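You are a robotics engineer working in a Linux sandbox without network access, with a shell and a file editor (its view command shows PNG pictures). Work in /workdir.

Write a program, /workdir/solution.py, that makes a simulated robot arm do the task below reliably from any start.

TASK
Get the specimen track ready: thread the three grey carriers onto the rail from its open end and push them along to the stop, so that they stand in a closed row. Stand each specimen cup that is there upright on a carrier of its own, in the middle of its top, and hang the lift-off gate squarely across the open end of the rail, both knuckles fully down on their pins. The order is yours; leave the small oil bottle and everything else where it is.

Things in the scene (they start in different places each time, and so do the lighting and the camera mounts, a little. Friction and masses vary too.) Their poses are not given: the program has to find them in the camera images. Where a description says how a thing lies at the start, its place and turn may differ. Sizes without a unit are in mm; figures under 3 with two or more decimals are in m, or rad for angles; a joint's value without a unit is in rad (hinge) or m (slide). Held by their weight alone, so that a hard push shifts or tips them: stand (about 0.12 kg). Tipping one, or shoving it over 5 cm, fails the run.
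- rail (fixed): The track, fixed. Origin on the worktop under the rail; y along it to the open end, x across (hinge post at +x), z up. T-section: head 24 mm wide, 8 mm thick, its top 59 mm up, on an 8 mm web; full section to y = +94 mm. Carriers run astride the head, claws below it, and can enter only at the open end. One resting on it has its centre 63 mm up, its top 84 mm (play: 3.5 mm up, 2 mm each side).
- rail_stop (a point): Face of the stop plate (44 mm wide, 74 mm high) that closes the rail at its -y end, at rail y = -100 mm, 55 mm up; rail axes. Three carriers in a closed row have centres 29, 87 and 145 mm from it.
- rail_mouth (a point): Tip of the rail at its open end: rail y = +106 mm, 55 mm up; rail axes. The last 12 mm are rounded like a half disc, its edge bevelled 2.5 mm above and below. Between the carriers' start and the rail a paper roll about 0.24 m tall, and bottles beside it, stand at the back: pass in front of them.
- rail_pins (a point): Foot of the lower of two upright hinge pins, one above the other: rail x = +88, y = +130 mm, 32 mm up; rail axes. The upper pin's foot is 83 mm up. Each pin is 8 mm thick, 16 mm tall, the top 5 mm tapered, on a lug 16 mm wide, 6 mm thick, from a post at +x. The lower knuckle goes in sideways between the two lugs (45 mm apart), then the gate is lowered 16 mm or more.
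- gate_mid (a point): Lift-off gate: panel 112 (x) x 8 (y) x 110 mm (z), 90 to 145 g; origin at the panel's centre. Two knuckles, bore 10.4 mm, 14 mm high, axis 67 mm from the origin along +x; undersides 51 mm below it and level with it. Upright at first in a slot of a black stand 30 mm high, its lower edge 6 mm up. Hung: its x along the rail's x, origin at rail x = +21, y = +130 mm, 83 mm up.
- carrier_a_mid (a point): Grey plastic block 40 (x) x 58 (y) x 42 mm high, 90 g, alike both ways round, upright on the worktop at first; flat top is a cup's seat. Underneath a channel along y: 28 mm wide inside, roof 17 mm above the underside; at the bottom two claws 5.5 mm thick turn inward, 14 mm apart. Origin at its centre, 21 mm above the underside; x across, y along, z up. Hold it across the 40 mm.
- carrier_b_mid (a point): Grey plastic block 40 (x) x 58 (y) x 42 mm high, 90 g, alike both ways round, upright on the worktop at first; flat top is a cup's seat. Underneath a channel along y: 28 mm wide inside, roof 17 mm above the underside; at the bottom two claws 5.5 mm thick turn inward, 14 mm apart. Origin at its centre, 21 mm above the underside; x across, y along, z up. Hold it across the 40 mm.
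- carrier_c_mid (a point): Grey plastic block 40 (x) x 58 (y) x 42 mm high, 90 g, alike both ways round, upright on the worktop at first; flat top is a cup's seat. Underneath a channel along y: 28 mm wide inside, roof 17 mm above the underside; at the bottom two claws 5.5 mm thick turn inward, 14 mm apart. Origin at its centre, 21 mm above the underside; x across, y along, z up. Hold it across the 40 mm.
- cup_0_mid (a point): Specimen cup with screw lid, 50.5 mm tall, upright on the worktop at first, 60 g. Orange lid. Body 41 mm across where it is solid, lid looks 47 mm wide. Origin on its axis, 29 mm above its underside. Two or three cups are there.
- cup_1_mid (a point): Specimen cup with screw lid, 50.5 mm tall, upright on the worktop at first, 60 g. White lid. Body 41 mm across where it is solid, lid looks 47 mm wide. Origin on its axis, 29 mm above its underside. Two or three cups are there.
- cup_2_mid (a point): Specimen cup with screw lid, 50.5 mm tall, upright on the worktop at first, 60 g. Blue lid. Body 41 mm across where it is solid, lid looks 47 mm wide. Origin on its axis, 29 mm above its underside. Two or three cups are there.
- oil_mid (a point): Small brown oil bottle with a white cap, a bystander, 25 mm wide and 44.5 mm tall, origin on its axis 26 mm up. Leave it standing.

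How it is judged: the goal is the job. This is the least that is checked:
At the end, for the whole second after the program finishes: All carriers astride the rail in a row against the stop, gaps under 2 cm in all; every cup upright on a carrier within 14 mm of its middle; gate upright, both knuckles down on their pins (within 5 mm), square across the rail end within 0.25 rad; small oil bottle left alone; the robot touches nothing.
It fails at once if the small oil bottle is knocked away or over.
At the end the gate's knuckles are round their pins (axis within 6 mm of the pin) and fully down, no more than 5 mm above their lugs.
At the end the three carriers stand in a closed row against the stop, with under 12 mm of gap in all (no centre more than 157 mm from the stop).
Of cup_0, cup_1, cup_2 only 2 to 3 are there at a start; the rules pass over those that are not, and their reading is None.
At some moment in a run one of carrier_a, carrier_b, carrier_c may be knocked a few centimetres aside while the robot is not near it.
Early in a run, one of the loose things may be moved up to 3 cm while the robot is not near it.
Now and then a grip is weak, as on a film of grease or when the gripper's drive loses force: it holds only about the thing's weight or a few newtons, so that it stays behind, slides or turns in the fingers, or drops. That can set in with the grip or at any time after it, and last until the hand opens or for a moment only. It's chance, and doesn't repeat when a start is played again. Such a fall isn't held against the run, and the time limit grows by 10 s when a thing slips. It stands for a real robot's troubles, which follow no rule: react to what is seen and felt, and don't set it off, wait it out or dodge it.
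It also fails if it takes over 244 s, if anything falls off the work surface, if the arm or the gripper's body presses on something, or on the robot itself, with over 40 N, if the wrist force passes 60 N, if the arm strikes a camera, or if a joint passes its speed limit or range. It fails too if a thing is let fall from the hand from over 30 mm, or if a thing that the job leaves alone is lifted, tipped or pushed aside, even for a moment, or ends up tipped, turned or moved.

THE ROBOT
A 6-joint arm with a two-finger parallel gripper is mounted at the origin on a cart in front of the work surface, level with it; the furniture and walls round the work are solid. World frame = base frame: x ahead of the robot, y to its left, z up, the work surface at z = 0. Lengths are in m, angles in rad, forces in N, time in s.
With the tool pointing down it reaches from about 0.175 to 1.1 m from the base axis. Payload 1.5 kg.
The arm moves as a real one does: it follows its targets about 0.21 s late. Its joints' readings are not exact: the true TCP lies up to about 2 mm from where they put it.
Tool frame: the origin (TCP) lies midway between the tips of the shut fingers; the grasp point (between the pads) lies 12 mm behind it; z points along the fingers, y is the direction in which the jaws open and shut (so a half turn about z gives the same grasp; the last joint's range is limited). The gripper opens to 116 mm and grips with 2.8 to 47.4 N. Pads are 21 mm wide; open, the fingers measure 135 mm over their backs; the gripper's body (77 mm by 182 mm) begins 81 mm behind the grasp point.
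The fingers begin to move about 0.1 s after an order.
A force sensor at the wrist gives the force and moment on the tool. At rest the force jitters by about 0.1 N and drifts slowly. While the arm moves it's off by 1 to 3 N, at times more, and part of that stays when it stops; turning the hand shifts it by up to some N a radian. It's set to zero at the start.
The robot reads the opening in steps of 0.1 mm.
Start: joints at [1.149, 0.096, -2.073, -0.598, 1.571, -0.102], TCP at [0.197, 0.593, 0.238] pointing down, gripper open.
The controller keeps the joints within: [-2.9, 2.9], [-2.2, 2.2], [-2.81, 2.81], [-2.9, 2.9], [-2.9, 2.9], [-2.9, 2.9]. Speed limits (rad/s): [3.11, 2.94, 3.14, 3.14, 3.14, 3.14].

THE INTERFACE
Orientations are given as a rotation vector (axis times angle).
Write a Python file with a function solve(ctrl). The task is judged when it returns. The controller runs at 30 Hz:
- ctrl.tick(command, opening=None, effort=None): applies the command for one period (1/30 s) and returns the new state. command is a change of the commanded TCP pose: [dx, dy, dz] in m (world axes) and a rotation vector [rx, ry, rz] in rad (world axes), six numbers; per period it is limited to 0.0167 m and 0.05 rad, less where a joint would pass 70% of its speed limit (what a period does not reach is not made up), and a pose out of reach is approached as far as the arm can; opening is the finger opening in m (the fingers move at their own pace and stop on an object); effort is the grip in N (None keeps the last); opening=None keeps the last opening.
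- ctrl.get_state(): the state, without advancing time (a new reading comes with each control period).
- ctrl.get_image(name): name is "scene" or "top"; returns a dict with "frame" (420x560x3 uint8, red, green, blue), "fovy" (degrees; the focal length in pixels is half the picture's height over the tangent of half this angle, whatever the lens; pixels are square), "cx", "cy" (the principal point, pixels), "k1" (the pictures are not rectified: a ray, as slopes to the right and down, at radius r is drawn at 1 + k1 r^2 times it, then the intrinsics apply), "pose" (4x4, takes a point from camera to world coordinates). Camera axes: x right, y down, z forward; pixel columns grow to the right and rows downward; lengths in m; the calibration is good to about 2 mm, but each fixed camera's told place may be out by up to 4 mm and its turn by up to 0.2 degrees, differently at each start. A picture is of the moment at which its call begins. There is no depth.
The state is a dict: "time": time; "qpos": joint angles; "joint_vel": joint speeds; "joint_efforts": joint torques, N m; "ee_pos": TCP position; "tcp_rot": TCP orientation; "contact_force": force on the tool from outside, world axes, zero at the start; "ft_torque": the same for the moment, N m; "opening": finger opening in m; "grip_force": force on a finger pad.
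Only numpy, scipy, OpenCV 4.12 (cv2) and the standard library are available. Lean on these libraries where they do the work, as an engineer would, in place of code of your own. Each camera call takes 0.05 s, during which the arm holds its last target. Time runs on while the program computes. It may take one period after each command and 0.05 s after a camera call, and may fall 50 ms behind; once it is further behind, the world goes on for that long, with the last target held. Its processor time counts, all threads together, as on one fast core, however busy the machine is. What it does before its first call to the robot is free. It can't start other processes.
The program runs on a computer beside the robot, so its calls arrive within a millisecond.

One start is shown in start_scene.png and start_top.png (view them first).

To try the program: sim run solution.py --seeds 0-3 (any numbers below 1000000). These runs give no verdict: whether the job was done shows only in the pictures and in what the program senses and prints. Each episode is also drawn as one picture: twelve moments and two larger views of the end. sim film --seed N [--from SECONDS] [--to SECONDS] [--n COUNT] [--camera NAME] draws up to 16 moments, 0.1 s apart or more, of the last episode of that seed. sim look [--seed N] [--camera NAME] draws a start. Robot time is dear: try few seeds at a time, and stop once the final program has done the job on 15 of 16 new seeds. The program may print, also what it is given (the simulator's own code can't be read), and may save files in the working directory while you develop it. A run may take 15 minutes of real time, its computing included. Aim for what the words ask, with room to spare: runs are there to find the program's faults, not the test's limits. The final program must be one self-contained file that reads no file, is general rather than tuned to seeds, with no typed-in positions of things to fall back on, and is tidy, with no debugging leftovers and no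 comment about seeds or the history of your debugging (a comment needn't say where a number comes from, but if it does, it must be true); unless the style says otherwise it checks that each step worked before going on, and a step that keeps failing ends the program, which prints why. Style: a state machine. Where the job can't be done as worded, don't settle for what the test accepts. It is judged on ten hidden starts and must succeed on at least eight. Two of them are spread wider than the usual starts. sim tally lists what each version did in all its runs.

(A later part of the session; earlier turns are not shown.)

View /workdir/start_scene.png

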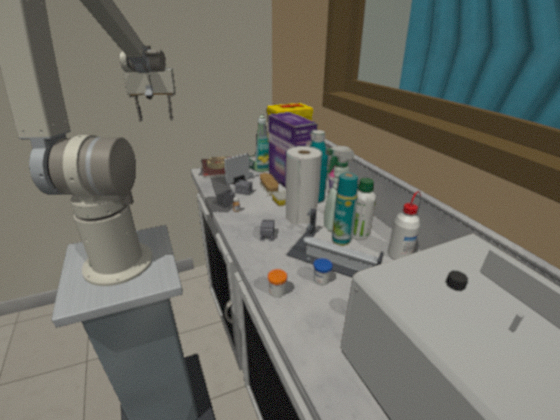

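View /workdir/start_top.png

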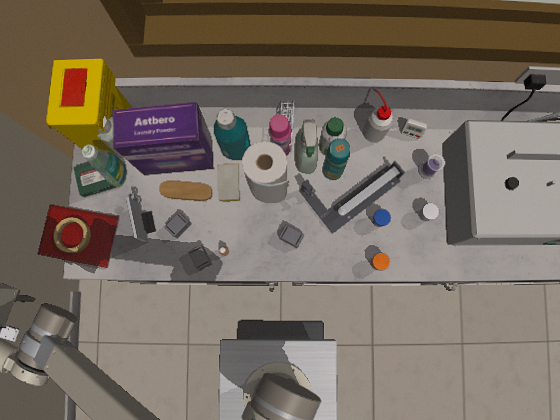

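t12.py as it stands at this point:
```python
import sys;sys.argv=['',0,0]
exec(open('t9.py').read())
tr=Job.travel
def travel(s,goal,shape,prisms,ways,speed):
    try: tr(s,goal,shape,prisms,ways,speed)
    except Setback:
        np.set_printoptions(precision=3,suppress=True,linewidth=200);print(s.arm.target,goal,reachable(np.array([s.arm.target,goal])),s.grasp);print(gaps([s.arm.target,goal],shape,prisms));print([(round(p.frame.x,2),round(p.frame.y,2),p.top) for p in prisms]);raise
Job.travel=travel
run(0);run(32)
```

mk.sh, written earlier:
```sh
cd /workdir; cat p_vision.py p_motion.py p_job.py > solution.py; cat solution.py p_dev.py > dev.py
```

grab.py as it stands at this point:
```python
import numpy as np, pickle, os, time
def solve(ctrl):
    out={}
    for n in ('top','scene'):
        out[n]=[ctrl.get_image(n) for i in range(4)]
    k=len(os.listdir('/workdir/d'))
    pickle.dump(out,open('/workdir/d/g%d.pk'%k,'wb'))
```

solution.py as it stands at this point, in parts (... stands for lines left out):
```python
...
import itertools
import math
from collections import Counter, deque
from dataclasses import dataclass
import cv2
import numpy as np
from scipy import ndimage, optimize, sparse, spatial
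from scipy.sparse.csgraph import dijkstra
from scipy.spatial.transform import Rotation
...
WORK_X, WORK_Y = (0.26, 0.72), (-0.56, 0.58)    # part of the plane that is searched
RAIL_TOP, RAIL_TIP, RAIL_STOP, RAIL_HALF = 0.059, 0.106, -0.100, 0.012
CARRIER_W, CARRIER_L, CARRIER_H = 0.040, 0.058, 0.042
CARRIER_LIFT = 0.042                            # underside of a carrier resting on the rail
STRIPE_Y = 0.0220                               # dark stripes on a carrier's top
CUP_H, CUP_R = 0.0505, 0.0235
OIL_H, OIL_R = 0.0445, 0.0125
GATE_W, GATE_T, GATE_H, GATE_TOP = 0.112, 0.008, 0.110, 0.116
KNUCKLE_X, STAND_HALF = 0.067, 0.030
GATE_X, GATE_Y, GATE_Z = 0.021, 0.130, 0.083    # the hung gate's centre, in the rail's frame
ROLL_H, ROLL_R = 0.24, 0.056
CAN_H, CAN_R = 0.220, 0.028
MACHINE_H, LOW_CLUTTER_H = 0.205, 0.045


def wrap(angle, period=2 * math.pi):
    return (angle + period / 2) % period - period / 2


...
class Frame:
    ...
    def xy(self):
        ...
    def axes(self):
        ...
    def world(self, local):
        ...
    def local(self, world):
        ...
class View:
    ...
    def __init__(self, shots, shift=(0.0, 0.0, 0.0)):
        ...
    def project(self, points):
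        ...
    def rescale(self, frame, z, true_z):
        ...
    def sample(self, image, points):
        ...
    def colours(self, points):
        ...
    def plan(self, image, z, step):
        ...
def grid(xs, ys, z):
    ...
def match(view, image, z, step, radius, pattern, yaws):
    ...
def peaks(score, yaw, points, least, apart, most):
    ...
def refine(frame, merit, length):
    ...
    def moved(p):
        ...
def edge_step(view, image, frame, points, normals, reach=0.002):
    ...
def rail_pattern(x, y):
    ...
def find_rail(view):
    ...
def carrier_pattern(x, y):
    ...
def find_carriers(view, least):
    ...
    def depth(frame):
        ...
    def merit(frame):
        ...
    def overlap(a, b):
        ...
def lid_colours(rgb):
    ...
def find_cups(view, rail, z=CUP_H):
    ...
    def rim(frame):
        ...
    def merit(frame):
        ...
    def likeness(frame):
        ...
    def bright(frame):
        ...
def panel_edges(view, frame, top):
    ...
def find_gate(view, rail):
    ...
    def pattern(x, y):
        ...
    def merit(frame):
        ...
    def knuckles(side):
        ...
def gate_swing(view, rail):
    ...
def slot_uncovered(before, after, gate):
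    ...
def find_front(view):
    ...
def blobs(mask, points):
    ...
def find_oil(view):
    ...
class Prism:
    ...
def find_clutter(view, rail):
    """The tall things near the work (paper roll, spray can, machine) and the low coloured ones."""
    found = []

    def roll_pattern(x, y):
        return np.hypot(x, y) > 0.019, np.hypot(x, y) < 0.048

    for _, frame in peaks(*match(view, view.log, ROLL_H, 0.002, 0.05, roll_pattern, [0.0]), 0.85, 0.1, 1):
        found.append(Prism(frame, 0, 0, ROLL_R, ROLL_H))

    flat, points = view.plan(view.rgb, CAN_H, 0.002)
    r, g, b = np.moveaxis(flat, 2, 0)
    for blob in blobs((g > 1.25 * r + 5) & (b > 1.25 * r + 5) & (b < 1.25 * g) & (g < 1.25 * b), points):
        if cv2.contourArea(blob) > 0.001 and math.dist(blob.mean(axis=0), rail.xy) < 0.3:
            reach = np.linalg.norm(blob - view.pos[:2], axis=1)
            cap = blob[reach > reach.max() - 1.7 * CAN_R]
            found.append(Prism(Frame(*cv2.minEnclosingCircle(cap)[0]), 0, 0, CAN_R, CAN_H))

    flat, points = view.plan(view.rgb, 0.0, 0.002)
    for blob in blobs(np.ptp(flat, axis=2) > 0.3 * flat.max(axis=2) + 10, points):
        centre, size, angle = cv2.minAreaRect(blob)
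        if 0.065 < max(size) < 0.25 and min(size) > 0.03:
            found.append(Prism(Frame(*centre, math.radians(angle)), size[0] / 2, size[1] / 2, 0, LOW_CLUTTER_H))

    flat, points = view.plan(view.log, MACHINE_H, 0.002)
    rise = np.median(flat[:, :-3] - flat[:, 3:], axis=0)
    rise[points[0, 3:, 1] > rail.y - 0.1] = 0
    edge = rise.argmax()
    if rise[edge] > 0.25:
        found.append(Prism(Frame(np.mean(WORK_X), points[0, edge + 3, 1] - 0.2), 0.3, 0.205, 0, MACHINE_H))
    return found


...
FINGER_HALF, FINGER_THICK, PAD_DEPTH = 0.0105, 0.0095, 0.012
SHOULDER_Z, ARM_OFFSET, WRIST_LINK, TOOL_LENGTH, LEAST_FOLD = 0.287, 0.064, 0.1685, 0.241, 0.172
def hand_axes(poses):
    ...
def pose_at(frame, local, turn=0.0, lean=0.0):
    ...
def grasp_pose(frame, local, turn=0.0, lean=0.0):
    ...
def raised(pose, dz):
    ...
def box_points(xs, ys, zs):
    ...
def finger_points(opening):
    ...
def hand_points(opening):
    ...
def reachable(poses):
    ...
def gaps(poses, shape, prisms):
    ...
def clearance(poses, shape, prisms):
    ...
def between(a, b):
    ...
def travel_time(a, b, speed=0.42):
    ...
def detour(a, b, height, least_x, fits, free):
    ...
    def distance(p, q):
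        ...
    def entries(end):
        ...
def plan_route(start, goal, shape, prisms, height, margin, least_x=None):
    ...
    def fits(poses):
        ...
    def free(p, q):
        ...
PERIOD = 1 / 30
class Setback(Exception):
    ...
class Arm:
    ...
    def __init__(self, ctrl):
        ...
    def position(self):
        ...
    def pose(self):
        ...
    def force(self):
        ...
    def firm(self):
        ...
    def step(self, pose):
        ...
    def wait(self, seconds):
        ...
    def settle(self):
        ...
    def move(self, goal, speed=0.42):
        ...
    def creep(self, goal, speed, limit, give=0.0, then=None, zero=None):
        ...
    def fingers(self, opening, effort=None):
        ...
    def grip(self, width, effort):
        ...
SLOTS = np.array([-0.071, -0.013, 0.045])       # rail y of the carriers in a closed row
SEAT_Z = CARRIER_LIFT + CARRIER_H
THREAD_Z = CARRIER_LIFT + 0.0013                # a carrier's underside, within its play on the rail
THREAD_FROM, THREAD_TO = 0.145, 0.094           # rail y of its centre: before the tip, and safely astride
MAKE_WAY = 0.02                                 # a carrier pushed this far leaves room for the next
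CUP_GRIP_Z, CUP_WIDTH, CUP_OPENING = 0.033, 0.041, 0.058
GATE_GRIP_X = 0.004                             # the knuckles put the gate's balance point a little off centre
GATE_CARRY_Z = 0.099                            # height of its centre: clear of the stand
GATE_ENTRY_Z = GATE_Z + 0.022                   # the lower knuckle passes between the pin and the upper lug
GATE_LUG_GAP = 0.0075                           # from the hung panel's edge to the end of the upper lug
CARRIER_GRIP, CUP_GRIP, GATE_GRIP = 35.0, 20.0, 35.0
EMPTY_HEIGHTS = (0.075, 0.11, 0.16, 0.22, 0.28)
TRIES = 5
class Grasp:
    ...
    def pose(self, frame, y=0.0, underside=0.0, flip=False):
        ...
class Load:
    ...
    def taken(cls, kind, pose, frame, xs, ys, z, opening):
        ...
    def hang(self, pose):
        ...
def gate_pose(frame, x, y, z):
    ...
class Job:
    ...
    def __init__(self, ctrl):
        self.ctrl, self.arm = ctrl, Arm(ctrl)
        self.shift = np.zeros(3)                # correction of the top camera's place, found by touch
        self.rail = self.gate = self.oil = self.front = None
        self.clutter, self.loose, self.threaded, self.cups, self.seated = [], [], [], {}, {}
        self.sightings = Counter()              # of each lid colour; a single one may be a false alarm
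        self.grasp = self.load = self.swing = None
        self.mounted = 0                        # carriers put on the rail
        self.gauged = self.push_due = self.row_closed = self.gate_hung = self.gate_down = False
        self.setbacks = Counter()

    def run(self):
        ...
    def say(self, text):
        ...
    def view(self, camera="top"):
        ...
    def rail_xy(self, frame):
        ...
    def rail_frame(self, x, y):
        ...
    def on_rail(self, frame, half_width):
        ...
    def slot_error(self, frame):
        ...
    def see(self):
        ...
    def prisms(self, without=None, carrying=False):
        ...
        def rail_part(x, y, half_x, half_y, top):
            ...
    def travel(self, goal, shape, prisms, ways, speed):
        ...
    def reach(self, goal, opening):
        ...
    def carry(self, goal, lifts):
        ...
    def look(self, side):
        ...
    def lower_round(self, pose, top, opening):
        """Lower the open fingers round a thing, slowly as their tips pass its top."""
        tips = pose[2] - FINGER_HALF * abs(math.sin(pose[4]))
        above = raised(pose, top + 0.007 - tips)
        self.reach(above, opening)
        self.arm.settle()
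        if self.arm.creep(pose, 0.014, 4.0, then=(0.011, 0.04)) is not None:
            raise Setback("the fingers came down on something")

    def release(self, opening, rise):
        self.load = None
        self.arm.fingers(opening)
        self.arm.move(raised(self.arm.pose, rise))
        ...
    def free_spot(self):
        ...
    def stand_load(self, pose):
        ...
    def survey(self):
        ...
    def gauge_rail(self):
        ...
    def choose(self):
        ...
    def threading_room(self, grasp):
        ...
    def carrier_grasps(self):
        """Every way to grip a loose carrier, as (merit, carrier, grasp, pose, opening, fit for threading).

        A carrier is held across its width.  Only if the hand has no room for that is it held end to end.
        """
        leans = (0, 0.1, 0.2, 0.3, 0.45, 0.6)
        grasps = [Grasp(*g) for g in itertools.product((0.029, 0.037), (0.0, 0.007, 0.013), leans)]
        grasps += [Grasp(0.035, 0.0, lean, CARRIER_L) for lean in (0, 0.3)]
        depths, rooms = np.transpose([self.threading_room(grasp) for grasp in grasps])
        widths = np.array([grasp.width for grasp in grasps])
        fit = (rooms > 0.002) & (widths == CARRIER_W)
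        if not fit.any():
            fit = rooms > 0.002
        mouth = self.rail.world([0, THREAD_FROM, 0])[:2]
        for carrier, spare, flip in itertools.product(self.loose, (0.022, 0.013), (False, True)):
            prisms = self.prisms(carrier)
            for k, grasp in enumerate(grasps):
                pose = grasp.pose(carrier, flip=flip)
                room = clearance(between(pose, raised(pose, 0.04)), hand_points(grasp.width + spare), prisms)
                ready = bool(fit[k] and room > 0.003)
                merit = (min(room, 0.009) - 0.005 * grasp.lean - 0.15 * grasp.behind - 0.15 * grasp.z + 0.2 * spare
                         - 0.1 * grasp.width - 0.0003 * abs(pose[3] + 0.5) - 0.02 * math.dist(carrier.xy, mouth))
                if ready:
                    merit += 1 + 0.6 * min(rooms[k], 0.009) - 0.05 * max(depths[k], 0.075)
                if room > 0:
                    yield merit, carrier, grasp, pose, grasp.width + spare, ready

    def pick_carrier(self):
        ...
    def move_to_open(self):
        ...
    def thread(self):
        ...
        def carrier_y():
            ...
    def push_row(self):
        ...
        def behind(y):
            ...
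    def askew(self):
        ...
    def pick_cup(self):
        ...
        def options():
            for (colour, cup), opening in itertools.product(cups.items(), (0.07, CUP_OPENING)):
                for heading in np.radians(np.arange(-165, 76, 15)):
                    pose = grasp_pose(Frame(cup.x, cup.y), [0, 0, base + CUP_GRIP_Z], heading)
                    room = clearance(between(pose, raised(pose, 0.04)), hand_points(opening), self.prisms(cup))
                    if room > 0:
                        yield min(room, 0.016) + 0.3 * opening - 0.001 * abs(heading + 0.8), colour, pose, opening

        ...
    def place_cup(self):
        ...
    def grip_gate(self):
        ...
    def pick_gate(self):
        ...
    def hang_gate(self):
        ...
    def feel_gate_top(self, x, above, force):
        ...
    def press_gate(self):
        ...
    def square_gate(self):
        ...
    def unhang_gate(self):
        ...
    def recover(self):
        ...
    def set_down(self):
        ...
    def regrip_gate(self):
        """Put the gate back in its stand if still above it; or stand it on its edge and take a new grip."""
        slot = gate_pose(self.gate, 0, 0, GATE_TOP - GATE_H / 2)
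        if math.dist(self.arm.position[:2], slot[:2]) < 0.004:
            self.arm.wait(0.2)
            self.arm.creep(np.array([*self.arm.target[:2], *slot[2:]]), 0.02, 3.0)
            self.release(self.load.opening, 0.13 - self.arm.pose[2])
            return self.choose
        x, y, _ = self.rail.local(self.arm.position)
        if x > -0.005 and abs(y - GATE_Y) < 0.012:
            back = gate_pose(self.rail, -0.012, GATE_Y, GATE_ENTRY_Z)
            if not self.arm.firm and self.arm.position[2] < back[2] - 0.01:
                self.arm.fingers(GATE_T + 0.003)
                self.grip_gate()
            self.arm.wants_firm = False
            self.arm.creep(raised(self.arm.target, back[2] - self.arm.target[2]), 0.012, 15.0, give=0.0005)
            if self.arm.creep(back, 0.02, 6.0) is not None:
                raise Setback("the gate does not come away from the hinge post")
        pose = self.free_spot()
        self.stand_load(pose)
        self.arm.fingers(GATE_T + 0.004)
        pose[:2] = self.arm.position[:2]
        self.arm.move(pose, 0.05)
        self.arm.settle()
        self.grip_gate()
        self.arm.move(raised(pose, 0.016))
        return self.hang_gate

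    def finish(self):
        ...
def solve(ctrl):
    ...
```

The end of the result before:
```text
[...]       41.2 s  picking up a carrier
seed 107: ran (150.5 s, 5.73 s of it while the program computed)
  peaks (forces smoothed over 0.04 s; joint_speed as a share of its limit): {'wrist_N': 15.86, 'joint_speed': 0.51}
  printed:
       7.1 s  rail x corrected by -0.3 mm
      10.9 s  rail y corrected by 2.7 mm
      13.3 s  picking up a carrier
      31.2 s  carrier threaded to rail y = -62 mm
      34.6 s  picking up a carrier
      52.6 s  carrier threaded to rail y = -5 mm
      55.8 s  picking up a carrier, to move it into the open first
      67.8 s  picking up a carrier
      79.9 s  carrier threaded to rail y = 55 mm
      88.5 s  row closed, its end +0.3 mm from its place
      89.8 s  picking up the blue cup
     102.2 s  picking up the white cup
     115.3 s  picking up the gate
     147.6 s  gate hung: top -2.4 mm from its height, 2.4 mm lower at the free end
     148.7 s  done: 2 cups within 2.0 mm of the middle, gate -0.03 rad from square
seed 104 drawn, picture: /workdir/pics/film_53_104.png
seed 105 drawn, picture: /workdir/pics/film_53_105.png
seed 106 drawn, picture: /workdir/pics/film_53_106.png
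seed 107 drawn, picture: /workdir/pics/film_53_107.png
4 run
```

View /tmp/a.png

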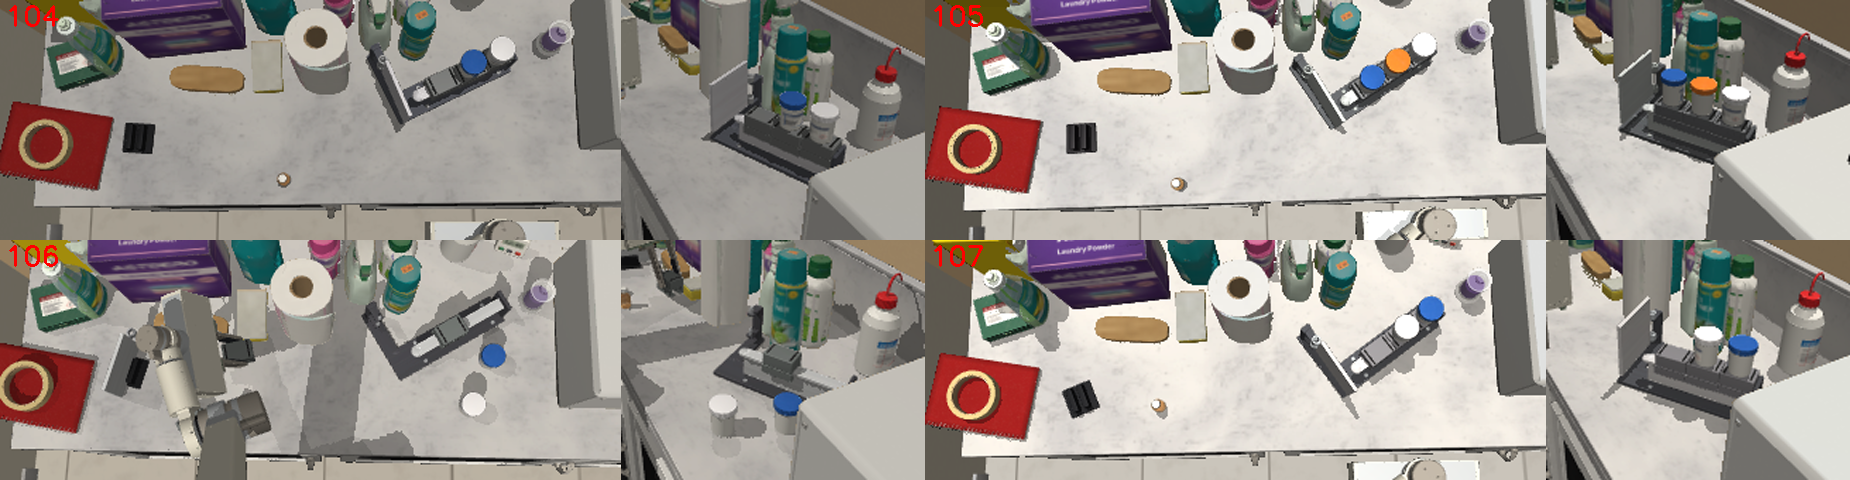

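```bash
cd /workdir && sim film --seed 106 --from 44 --to 50.6 --n 12 --camera scene; sim film --seed 106 --from 40 --to 50.6 --n 6 --camera top; ls -t pics | head -3; cat p_dev.py
```

```text
picture: /workdir/pics/part_2_106.png
picture: /workdir/pics/part_3_106.png
part_3_106.png
part_2_106.png
film_53_107.png

_solve=solve
def solve(ctrl):
    import pickle,os,sys,traceback
    L=[];I=[];box={}
    class P:
        def get_state(s): return ctrl.get_state()
        def get_image(s,n):
            im=ctrl.get_image(n); I.append((n,ctrl.get_state(),im)); return im
        def tick(s,c,o=None,e=None):
            st=ctrl.tick(c,o,e); a=box['j'].arm
            L.append(np.r_[st['time'],a.target,st['ee_pos'],st['contact_force'],st['ft_torque'],st['opening'],st['grip_force'],st['qpos'],a.held_width or 0]); return st
    j=box['j']=Job(P())
    globals().get('HOOK',lambda j:None)(j)
    try: j.run()
    finally:
        for n in('top','scene'): I.append((n,ctrl.get_state(),ctrl.get_image(n)))
        os.makedirs('/workdir/logs',exist_ok=True);k=len(os.listdir('/workdir/logs'))
        pickle.dump((np.array(L),I,(j.rail.x,j.rail.y,j.rail.yaw),j.shift),open('/workdir/logs/%d.pk'%k,'wb'));print('log',k)
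```

View /workdir/pics/part_2_106.png

View /workdir/pics/part_3_106.png

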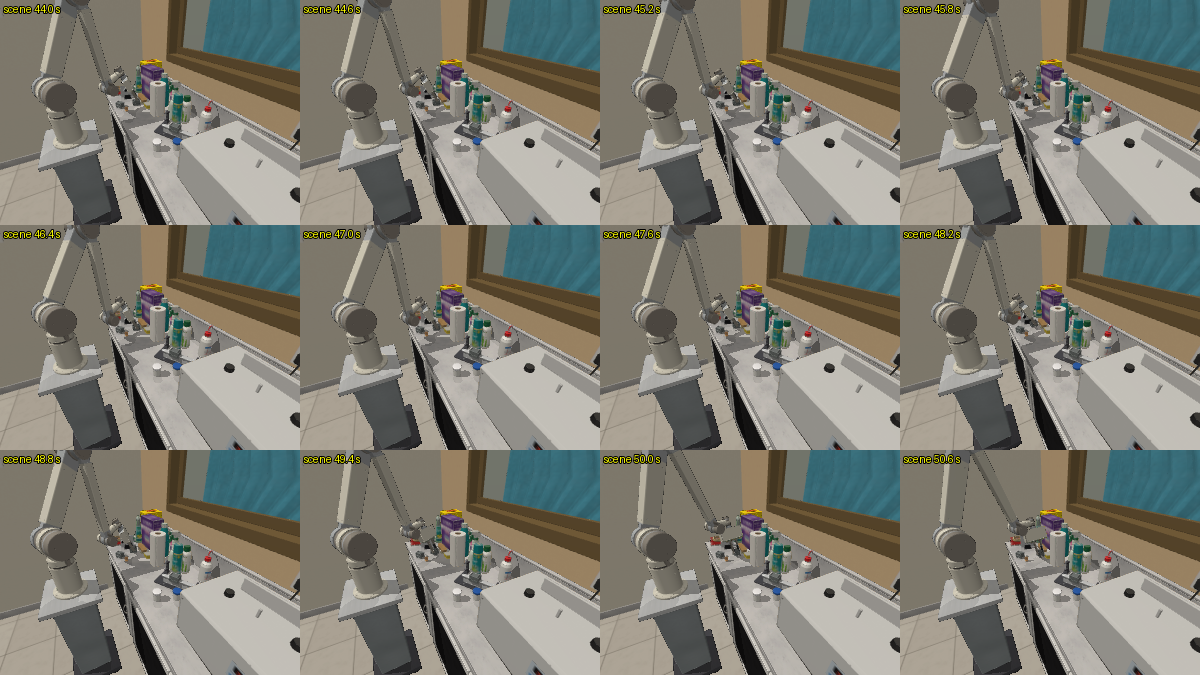

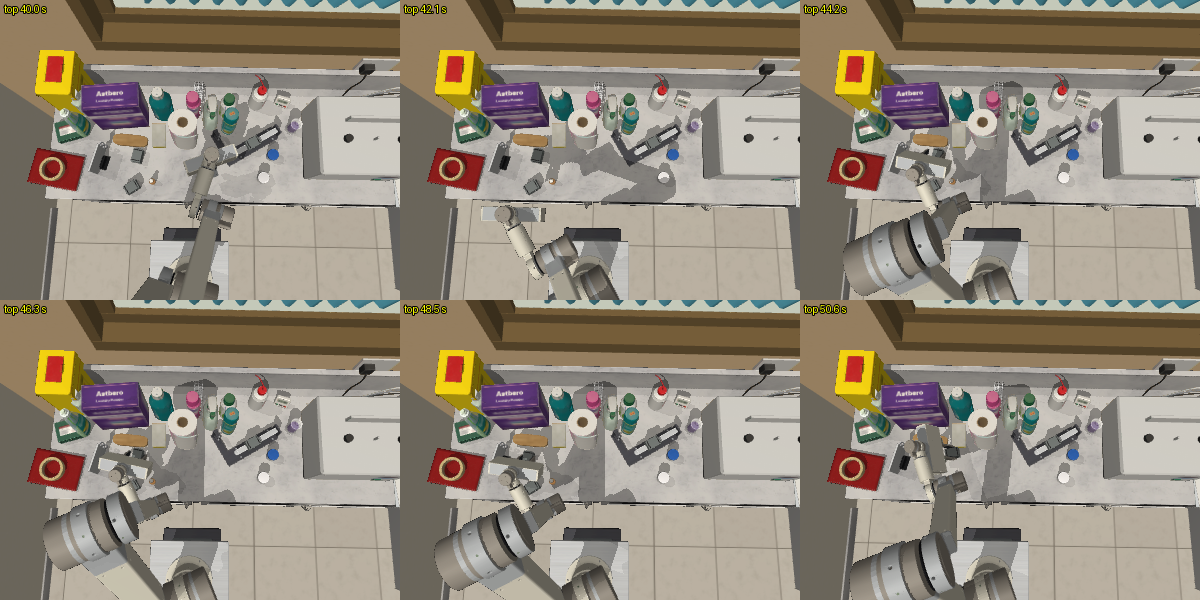

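```bash
cd /workdir && cat > hook106.py <<'E'

def HOOK(j):
    import pickle
    tr=j.travel
    def travel(goal,shape,prisms,ways,speed):
        if j.load and j.mounted>=1:
            pickle.dump((j.arm.target,goal,shape,[(p.frame.x,p.frame.y,p.frame.yaw,p.half_x,p.half_y,p.radius,p.top) for p in prisms],ways),open('/workdir/d/r106.pk','wb'))
            for margin, (height, least_x) in itertools.product((0.012, 0.005), ways):
                r=plan_route(j.arm.target, goal, shape, prisms, height, margin, least_x)
                if r: print(j.grasp,margin,height,j.arm.target,np.round(r,3));break
            for p in prisms: print(np.round([p.frame.x,p.frame.y,p.frame.yaw,p.half_x,p.half_y,p.radius,p.top],3))
            raise SystemExit
        tr(goal,shape,prisms,ways,speed)
    j.travel=travel
E
cat dev.py hook106.py > dev106.py; sim run dev106.py --seeds 106 | cut -c1-200; python3 shots.py 20 41; cat shots.py
```

View /tmp/a.png

```text
seed 106: stopped at 47.33 s: the program stopped with an error, or used up its computing time (47.33 s, 2.42 s of it while the program computed)
  peaks (forces smoothed over 0.04 s; joint_speed as a share of its limit): {'wrist_N': 9.44, 'joint_speed': 0.69}
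  printed:
       7.6 s  rail x corrected by 3.0 mm
      11.7 s  rail y corrected by 0.8 mm
      14.2 s  picking up a carrier
      29.8 s  carrier threaded to rail y = 71 mm
      41.4 s  picking up a carrier
    Grasp(z=0.029, behind=0.0, lean=0.45, width=0.04) 0.012 0.03419463477176789 [ 0.50013625  0.22635356  0.01819463 -0.19832953  0.45      ] [[ 0.5    0.226  0.034 -0.198  0.45 ]
     [ 0.489  0.265  0.034  0.102  0.45 ]
     [ 0.489  0.265  0.034 -0.198  0.45 ]
     [ 0.489  0.193  0.034 -1.332  0.45 ]
     [ 0.489  0.175  0.034 -1.332  0.45 ]
     [ 0.525  0.139  0.034 -1.332  0.45 ]
     [ 0.525  0.121  0.034 -1.032  0.45 ]
     [ 0.453  0.013  0.034 -0.754  0.45 ]
     [ 0.453 -0.095  0.034 -0.754  0.45 ]
     [ 0.487 -0.149  0.061 -1.032  0.45 ]
     [ 0.487 -0.149  0.061 -1.032  0.45 ]]
    [0.582 0.03  0.    0.    0.    0.056 0.24 ]
    [ 0.618 -0.149  0.     0.     0.     0.028  0.22 ]
    [0.689 0.135 1.571 0.049 0.031 0.    0.045]
    [ 0.66  -0.166  1.571  0.036  0.06   0.     0.045]
    [ 0.572  0.538 -0.     0.022  0.042  0.     0.045]
    [0.566 0.268 1.502 0.076 0.026 0.    0.045]
    [0.427 0.531 1.4   0.063 0.074 0.    0.045]
    [ 0.492 -0.668  0.     0.3    0.205  0.     0.205]
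    [ 0.557 -0.266  0.539  0.012  0.103  0.     0.059]
    [ 0.612 -0.358  0.539  0.022  0.004  0.     0.074]
    [ 0.547 -0.25   0.539  0.03   0.125  0.     0.006]
    [ 0.543 -0.126  0.539  0.06   0.016  0.     0.006]
    [ 0.579 -0.105  0.539  0.022  0.009  0.     0.1  ]
    [ 0.469  0.384 -0.247  0.03   0.03   0.     0.03 ]
    [0.363 0.244 0.579 0.02  0.029 0.    0.042]
    [ 0.505 -0.338  0.     0.     0.     0.024  0.05 ]
    [ 0.408 -0.298  0.     0.     0.     0.024  0.05 ]
    [ 0.565 -0.28   0.539  0.02   0.087  0.     0.084]
    [0.387 0.161 0.    0.    0.    0.022 0.11 ]
    [ 0.469  0.384 -0.247  0.056  0.006  0.002  0.116]
    log 20
seed 106 drawn, picture: /workdir/pics/film_54_106.png
1 run
import sys,pickle,numpy as np,cv2
L,I,r,sh=pickle.load(open('logs/%s.pk'%sys.argv[1],'rb'));ts=list(map(float,sys.argv[2:]))
T=[i for i in I if i[0]=='top'];out=[]
for t in ts:
    n,s,im=min(T,key=lambda i:abs(i[1]['time']-t))
    a=cv2.resize(im['frame'][120:300,90:470,::-1],None,fx=2.3,fy=2.3,interpolation=cv2.INTER_CUBIC);cv2.putText(a,'%.1f'%s['time'],(5,25),0,.8,(0,0,255),2);out.append(a)
if len(out)%2: out.append(0*out[0])
cv2.imwrite('/tmp/a.png',np.vstack([np.hstack(out[i:i+2]) for i in range(0,len(out),2)]))
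```

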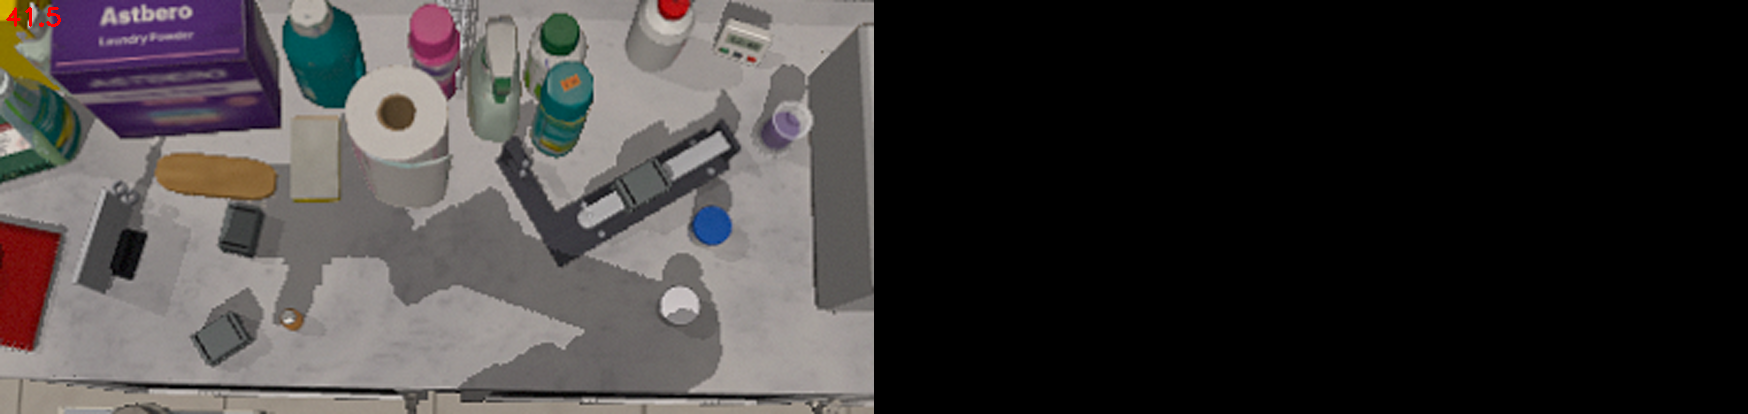

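```bash
cd /workdir && cat > t12.py <<'E'
from solution import *
import pickle,sys
out=[]
for k in map(int,sys.argv[1:]):
    v=View(pickle.load(open('d/g%d.pk'%k,'rb'))['top'][:2]);rail=find_rail(v)
    flat,pts=v.plan(v.rgb,0.0,0.002)
    f=cv2.GaussianBlur(flat,(0,0),1.0);r,g,b=np.moveaxis(f,2,0)
    yel=((r+g)/2-b)/(f.mean(2)+10)
    a=np.clip(flat[...,::-1]*1.2,0,255).astype(np.uint8).copy()
    for p in find_clutter(v,rail):
        c=p.frame.world(box_points([-p.half_x-p.radius,p.half_x+p.radius],[-p.half_y-p.radius,p.half_y+p.radius],[0]))[[0,1,3,2]]
        cv2.polylines(a,[np.int32((c[:,[1,0]]-[WORK_Y[0],WORK_X[0]])/.002)],True,(0,0,255))
    y=cv2.applyColorMap(np.clip(128+yel*800,0,255).astype(np.uint8),cv2.COLORMAP_JET)
    out.append(cv2.resize(np.hstack([a[::-1,::-1],y[::-1,::-1]]),None,fx=1.5,fy=1.5))
cv2.imwrite('/tmp/a.png',np.vstack(out))
E
python3 t12.py 0 3 7 11
```

View /tmp/a.png

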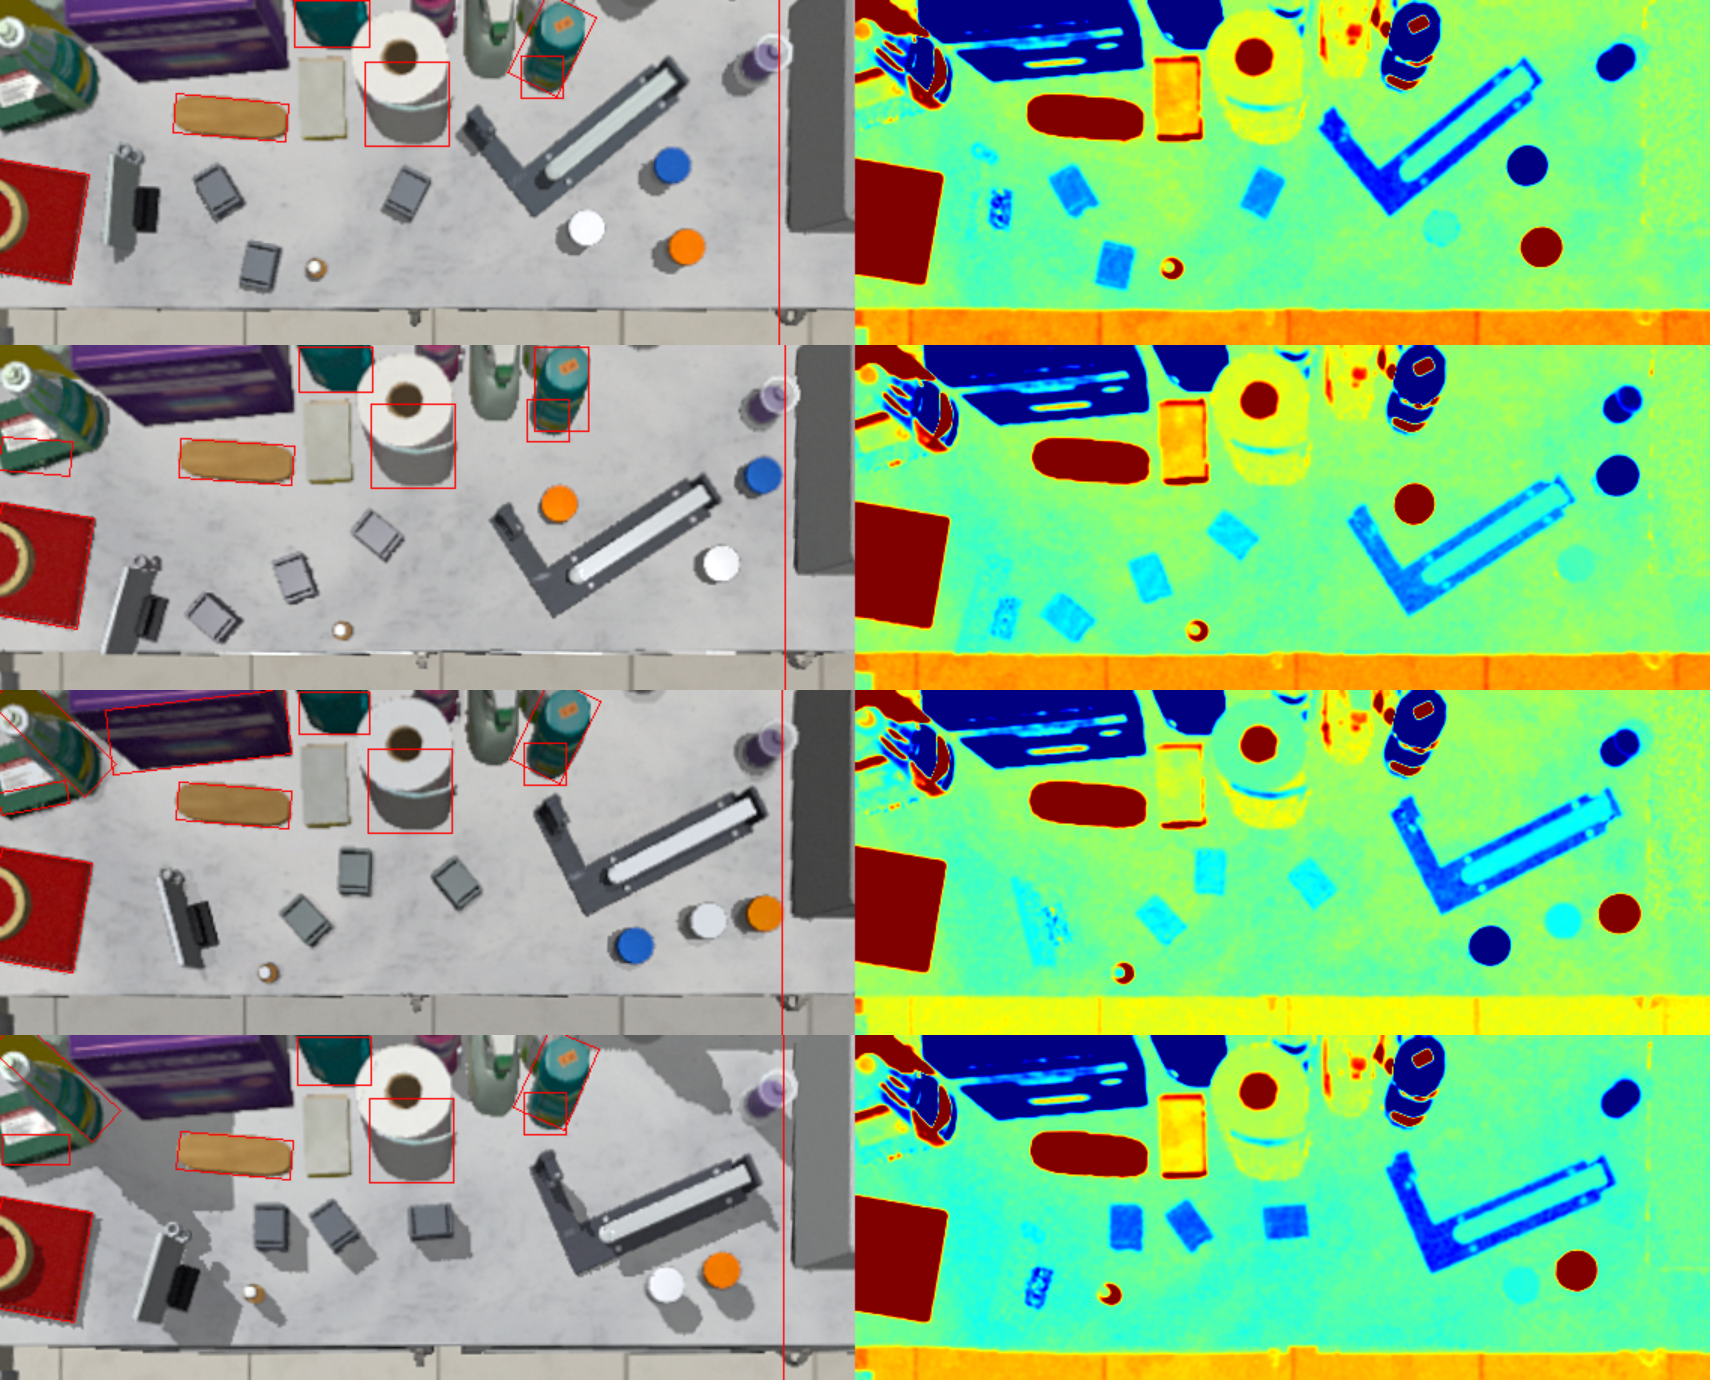

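```bash
cd /workdir && python3 - <<'E'
def rep(a,b):
    global p
    assert p.count(a)==1,a
    p=p.replace(a,b)
p=open('p_vision.py').read()
rep("MACHINE_H, LOW_CLUTTER_H = 0.205, 0.045","BEAKER_H, BEAKER_R = 0.09, 0.028\nMACHINE_H, LOW_CLUTTER_H, TALL_CLUTTER_H = 0.205, 0.045, 0.3")
rep('''    """The tall things near the work (paper roll, spray can, machine) and the low coloured ones."""''',
'''    """The tall things near the work (paper roll, spray can, beaker, machine) and the low coloured ones.

    The roll marks the back of the free worktop: what is level with it counts as taken up by low things,
    and what is behind it by tall ones.
    """''')
rep('''        found.append(Prism(frame, 0, 0, ROLL_R, ROLL_H))
''','''        found += [Prism(frame, 0, 0, ROLL_R, ROLL_H),
                  Prism(Frame(frame.x, frame.y + 0.09), ROLL_R - 0.005, 0.09, 0, LOW_CLUTTER_H),
                  Prism(Frame(frame.x + 0.13, frame.y + 0.2), 0.1, 0.34, 0, TALL_CLUTTER_H)]
''')
rep('''    flat, points = view.plan(view.rgb, 0.0, 0.002)
    for blob in blobs(np.ptp''','''    flat, points = view.plan(view.rgb, BEAKER_H / 3, 0.002)
    r, g, b = np.moveaxis(flat, 2, 0)
    for blob in blobs((r > 1.05 * g) & (b > 1.15 * g + 5), points):
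        if 0.0006 < cv2.contourArea(blob) < 0.003 and math.dist(blob.mean(axis=0), rail.xy) < 0.35:
            found.append(Prism(Frame(*cv2.minEnclosingCircle(blob)[0]), 0, 0, BEAKER_R, BEAKER_H))

    flat, points = view.plan(view.rgb, 0.0, 0.002)
    for blob in blobs(np.ptp''')
open('p_vision.py','w').write(p)
p=open('p_job.py').read()
rep('''        self.setbacks = Counter()
''','''        self.setbacks = Counter()
        self.balked = []                        # grips that the fingers could not get down to
''')
rep('''is not None:
            raise Setback("the fingers came down on something")
''','''is not None:
            self.balked.append(pose)
            raise Setback("the fingers came down on something")

    def times_balked(self, pose):
        return sum(math.dist(p[:2], pose[:2]) < 0.015 and abs(wrap(p[3] - pose[3], math.pi)) < 0.5 for p in self.balked)
''')
rep('''                    yield merit, carrier, grasp''','''                    yield merit - 0.6 * self.times_balked(pose), carrier, grasp''')
rep('''                        yield min(room, 0.016) + 0.3 * opening - 0.001 * abs(heading + 0.8), colour, pose, opening
''','''                        merit = min(room, 0.016) + 0.3 * opening - 0.001 * abs(heading + 0.8)
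                        yield merit - self.times_balked(pose), colour, pose, opening
''')
open('p_job.py','w').write(p)
E
sh mk.sh; awk 'length>120' solution.py; python3 - <<'E'
import sys;sys.path.insert(0,'/workdir')
from solution import *
import pickle
for k in range(23):
    v=View(pickle.load(open('/workdir/d/g%d.pk'%k,'rb'))['top'][:2]);C=find_clutter(v,find_rail(v))
    print(k,[(p.top,round(float(p.frame.x),3),round(float(p.frame.y),3)) for p in C if p.top in(ROLL_H,CAN_H,BEAKER_H,MACHINE_H)])
E
python3 t12.py 0 3; python3 t4.py | tail -30 | cut -c1-220
```

View /tmp/a.png

```text
0 [(0.24, 0.58, 0.036), (0.22, 0.616, -0.144), (0.09, 0.714, -0.001), (0.09, 0.628, -0.426), (0.205, 0.49, -0.664)]
1 [(0.24, 0.586, 0.032), (0.22, 0.622, -0.148), (0.09, 0.718, -0.005), (0.09, 0.635, -0.431), (0.205, 0.49, -0.67)]
2 [(0.24, 0.586, 0.032), (0.22, 0.624, -0.148), (0.09, 0.635, -0.431), (0.205, 0.49, -0.668)]
3 [(0.24, 0.584, 0.028), (0.22, 0.62, -0.152), (0.205, 0.49, -0.672)]
4 [(0.24, 0.578, 0.032), (0.22, 0.614, -0.148), (0.09, 0.713, -0.005), (0.09, 0.627, -0.429), (0.205, 0.49, -0.666)]
5 [(0.24, 0.582, 0.032), (0.22, 0.619, -0.149), (0.09, 0.715, -0.004), (0.09, 0.63, -0.43), (0.205, 0.49, -0.668)]
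6 [(0.24, 0.584, 0.03), (0.22, 0.622, -0.15), (0.09, 0.718, -0.003), (0.09, 0.635, -0.434), (0.205, 0.49, -0.67)]
7 [(0.24, 0.584, 0.032), (0.22, 0.622, -0.148), (0.09, 0.633, -0.431), (0.205, 0.49, -0.668)]
8 [(0.24, 0.582, 0.03), (0.22, 0.618, -0.151), (0.09, 0.716, -0.006), (0.09, 0.63, -0.432), (0.205, 0.49, -0.67)]
9 [(0.24, 0.588, 0.032), (0.22, 0.624, -0.147), (0.09, 0.636, -0.431), (0.205, 0.49, -0.668)]
10 [(0.24, 0.584, 0.032), (0.22, 0.619, -0.147), (0.09, 0.718, -0.003), (0.09, 0.631, -0.429), (0.205, 0.49, -0.666)]
11 [(0.24, 0.578, 0.03), (0.22, 0.615, -0.148), (0.09, 0.626, -0.432), (0.205, 0.49, -0.67)]
12 [(0.24, 0.582, 0.034), (0.22, 0.619, -0.146), (0.09, 0.716, -0.002), (0.09, 0.631, -0.429), (0.205, 0.49, -0.666)]
13 [(0.24, 0.586, 0.032), (0.22, 0.621, -0.148), (0.09, 0.718, -0.002), (0.09, 0.633, -0.432), (0.205, 0.49, -0.67)]
14 [(0.24, 0.58, 0.032), (0.22, 0.616, -0.147), (0.09, 0.627, -0.43), (0.205, 0.49, -0.666)]
15 [(0.24, 0.582, 0.036), (0.22, 0.618, -0.143), (0.09, 0.715, 0.002), (0.09, 0.631, -0.427), (0.205, 0.49, -0.664)]
16 [(0.24, 0.582, 0.034), (0.22, 0.619, -0.147), (0.09, 0.717, -0.0), (0.09, 0.631, -0.43), (0.205, 0.49, -0.666)]
17 [(0.24, 0.582, 0.028), (0.22, 0.619, -0.151), (0.09, 0.716, -0.006), (0.09, 0.631, -0.436), (0.205, 0.49, -0.672)]
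18 [(0.24, 0.584, 0.036), (0.22, 0.62, -0.145), (0.09, 0.717, 0.002), (0.09, 0.632, -0.425), (0.205, 0.49, -0.662)]
19 [(0.24, 0.584, 0.036), (0.22, 0.621, -0.143), (0.09, 0.716, 0.003), (0.09, 0.633, -0.425), (0.205, 0.49, -0.662)]
20 [(0.24, 0.582, 0.028), (0.22, 0.619, -0.152), (0.09, 0.714, -0.01), (0.09, 0.631, -0.438), (0.205, 0.49, -0.686)]
21 [(0.24, 0.586, 0.036), (0.22, 0.624, -0.145), (0.09, 0.633, -0.43), (0.205, 0.49, -0.666)]
22 [(0.24, 0.582, 0.03), (0.22, 0.619, -0.15), (0.09, 0.715, -0.006), (0.09, 0.629, -0.435), (0.205, 0.49, -0.67)]
0 | z29 b0 l0.00 w40 o62 R d69 r30/30 n4 0.4s | z29 b0 l0.00 w40 o62 R d69 r30/17 n4 0.4s | z29 b0 l0.00 w40 o62 R d69 r30/15 n3 0.3s | gate [87, 87, 87, 93, 93] 0.2
1 | z29 b0 l0.20 w40 o62 R d81 r13/39 n3 0.4s | z29 b0 l0.20 w40 o62 R d81 r13/30 n3 0.4s | z29 b0 l0.20 w40 o62 R d81 r13/39 n4 0.4s | gate [87, 93, 93] 0.1
2 | z29 b0 l0.45 w40 o62 R d66 r12/11 n3 0.4s | z29 b0 l0.20 w40 o62 R d90 r10/50 n3 0.3s | z29 b0 l0.20 w40 o62 R d90 r10/14 n7 0.4s | gate [87, 87, 87, 87, 93, 93] 0.2
3 | z29 b0 l0.00 w40 o62 R d-62 r50/47 n4 0.6s | z29 b0 l0.60 w40 o62 R d-5 r50/19 n2 0.2s | z29 b0 l0.00 w40 o62 R d54 r50/33 n3 0.3s | gate [87, 87, 93, 93] 0.2
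4 | z29 b7 l0.20 w40 o62 R d93 r2/50 n8 0.7s | z29 b7 l0.20 w40 o62 R d93 r2/29 n6 0.6s | z35 b0 l0.00 w58 o80 - d72 r48/21 n2 0.1s | gate [168, 168, 168, 93] 0.6
5 | z29 b0 l0.00 w40 o62 R d-62 r33/26 n3 0.5s | z29 b0 l0.00 w40 o62 R d-5 r33/21 n6 0.4s | z29 b0 l0.00 w40 o62 R d54 r33/50 n3 0.3s | gate [87, 87, 93, 93] 0.2
6 | z29 b0 l0.20 w40 o62 R d84 r13/20 n3 0.4s | z29 b0 l0.20 w40 o62 R d84 r13/45 n4 0.3s | z29 b0 l0.20 w40 o62 R d84 r13/50 n5 0.3s | gate [87, 87, 87, 93, 93] 0.2
7 | z29 b0 l0.00 w40 o62 R d-62 r50/45 n2 0.3s | z29 b0 l0.00 w40 o62 R d-5 r50/31 n3 0.4s | z29 b0 l0.00 w40 o62 R d54 r50/28 n2 0.1s | gate [87, 87, 93, 93] 0.2
8 | z29 b0 l0.00 w40 o62 R d-62 r35/28 n4 0.5s | z29 b0 l0.00 w40 o62 R d-5 r35/48 n5 0.5s | z35 b0 l0.00 w58 o80 - d72 r50/15 n2 0.1s | gate [87, 87, 87, 93, 93] 0.2
9 | z29 b0 l0.00 w40 o62 R d-62 r43/43 n4 0.4s | z29 b13 l0.45 w40 o62 R d-5 r50/10 n2 0.2s | z29 b0 l0.00 w40 o62 R d54 r43/24 n4 0.3s | gate [87, 87, 87, 93, 93] 0.2
10 | z29 b7 l0.30 w40 o62 R d93 r6/18 n3 0.4s | z29 b7 l0.30 w40 o62 R d93 r6/26 n4 0.3s | z29 b7 l0.30 w40 o62 R d93 r6/19 n3 0.3s | gate [87, 93, 93] 0.1
11 | z29 b0 l0.10 w40 o62 R d-62 r50/9 n4 0.5s | z29 b0 l0.00 w40 o62 R d-5 r50/20 n4 0.4s | z29 b13 l0.60 w40 o62 R d54 r50/6 n3 0.3s | gate [87, 87, 93, 93] 0.2
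12 | z29 b0 l0.45 w40 o62 R d51 r8/16 n2 0.4s | z29 b0 l0.00 w40 o62 R d90 r9/12 n4 0.4s | z29 b0 l0.00 w40 o62 R d90 r9/29 n4 0.3s | gate [87, 87, 87, 93, 93] 0.2
13 | z29 b7 l0.10 w40 o62 R d87 r10/27 n3 0.5s | z29 b7 l0.10 w40 o62 R d87 r10/22 n4 0.4s | z29 b7 l0.10 w40 o62 R d87 r10/19 n5 0.3s | gate [87, 93, 93] 0.2
14 | z29 b0 l0.00 w40 o62 R d-62 r50/50 n2 0.3s | z29 b0 l0.00 w40 o62 R d-5 r50/50 n3 0.4s | z29 b0 l0.00 w40 o62 R d54 r50/26 n3 0.3s | gate [87, 87, 93, 93] 0.2
15 | z29 b0 l0.00 w40 o62 R d-62 r14/50 n3 0.4s | z29 b0 l0.00 w40 o62 R d-5 r14/50 n4 0.5s | z29 b13 l0.60 w40 o53 R d54 r50/3 n4 0.3s | gate [87, 87, 93, 93] 0.2
16 | z29 b7 l0.10 w40 o62 R d93 r6/18 n4 0.5s | z29 b7 l0.10 w40 o62 R d93 r6/32 n4 0.3s | z29 b7 l0.10 w40 o62 R d93 r6/50 n5 0.3s | gate [87, 87, 87, 93, 93] 0.2
17 | z29 b0 l0.00 w40 o62 R d-62 r50/33 n3 0.5s | z29 b0 l0.00 w40 o62 R d-5 r50/15 n3 0.4s | z29 b0 l0.00 w40 o62 R d54 r50/8 n4 0.3s | gate [87, 87, 87, 93, 93] 0.2
18 | z29 b0 l0.30 w40 o62 R d90 r10/15 n4 0.5s | z29 b0 l0.30 w40 o62 R d90 r10/12 n6 0.4s | z37 b0 l0.30 w40 o62 R d90 r11/11 n4 0.6s | gate [87, 87, 93, 93] 0.2
19 | z29 b0 l0.00 w40 o62 R d-62 r50/46 n6 0.6s | z29 b7 l0.60 w40 o62 R d-5 r50/10 n3 0.3s | z29 b0 l0.00 w40 o62 R d54 r50/8 n5 0.3s | gate [168, 168, 93] 0.3
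20 | z29 b0 l0.00 w40 o62 R d-62 r50/16 n2 0.3s | z29 b0 l0.00 w40 o62 R d-5 r50/9 n3 0.4s | z29 b0 l0.00 w40 o62 R d54 r50/19 n3 0.3s | gate [87, 87, 87, 87, 93, 93] 0.2
21 | z29 b13 l0.10 w40 o62 R d93 r8/32 n3 0.5s | z29 b13 l0.10 w40 o62 R d93 r8/23 n4 0.4s | z29 b13 l0.10 w40 o62 R d93 r8/10 n3 0.3s | gate [87, 87, 87, 87, 93, 93] 0.2
22 | z29 b0 l0.00 w40 o62 R d-62 r16/37 n2 0.3s | z29 b0 l0.00 w40 o62 R d-5 r16/29 n4 0.4s | z29 b0 l0.00 w40 o62 R d54 r16/33 n3 0.3s | gate [87, 93, 93] 0.2
```

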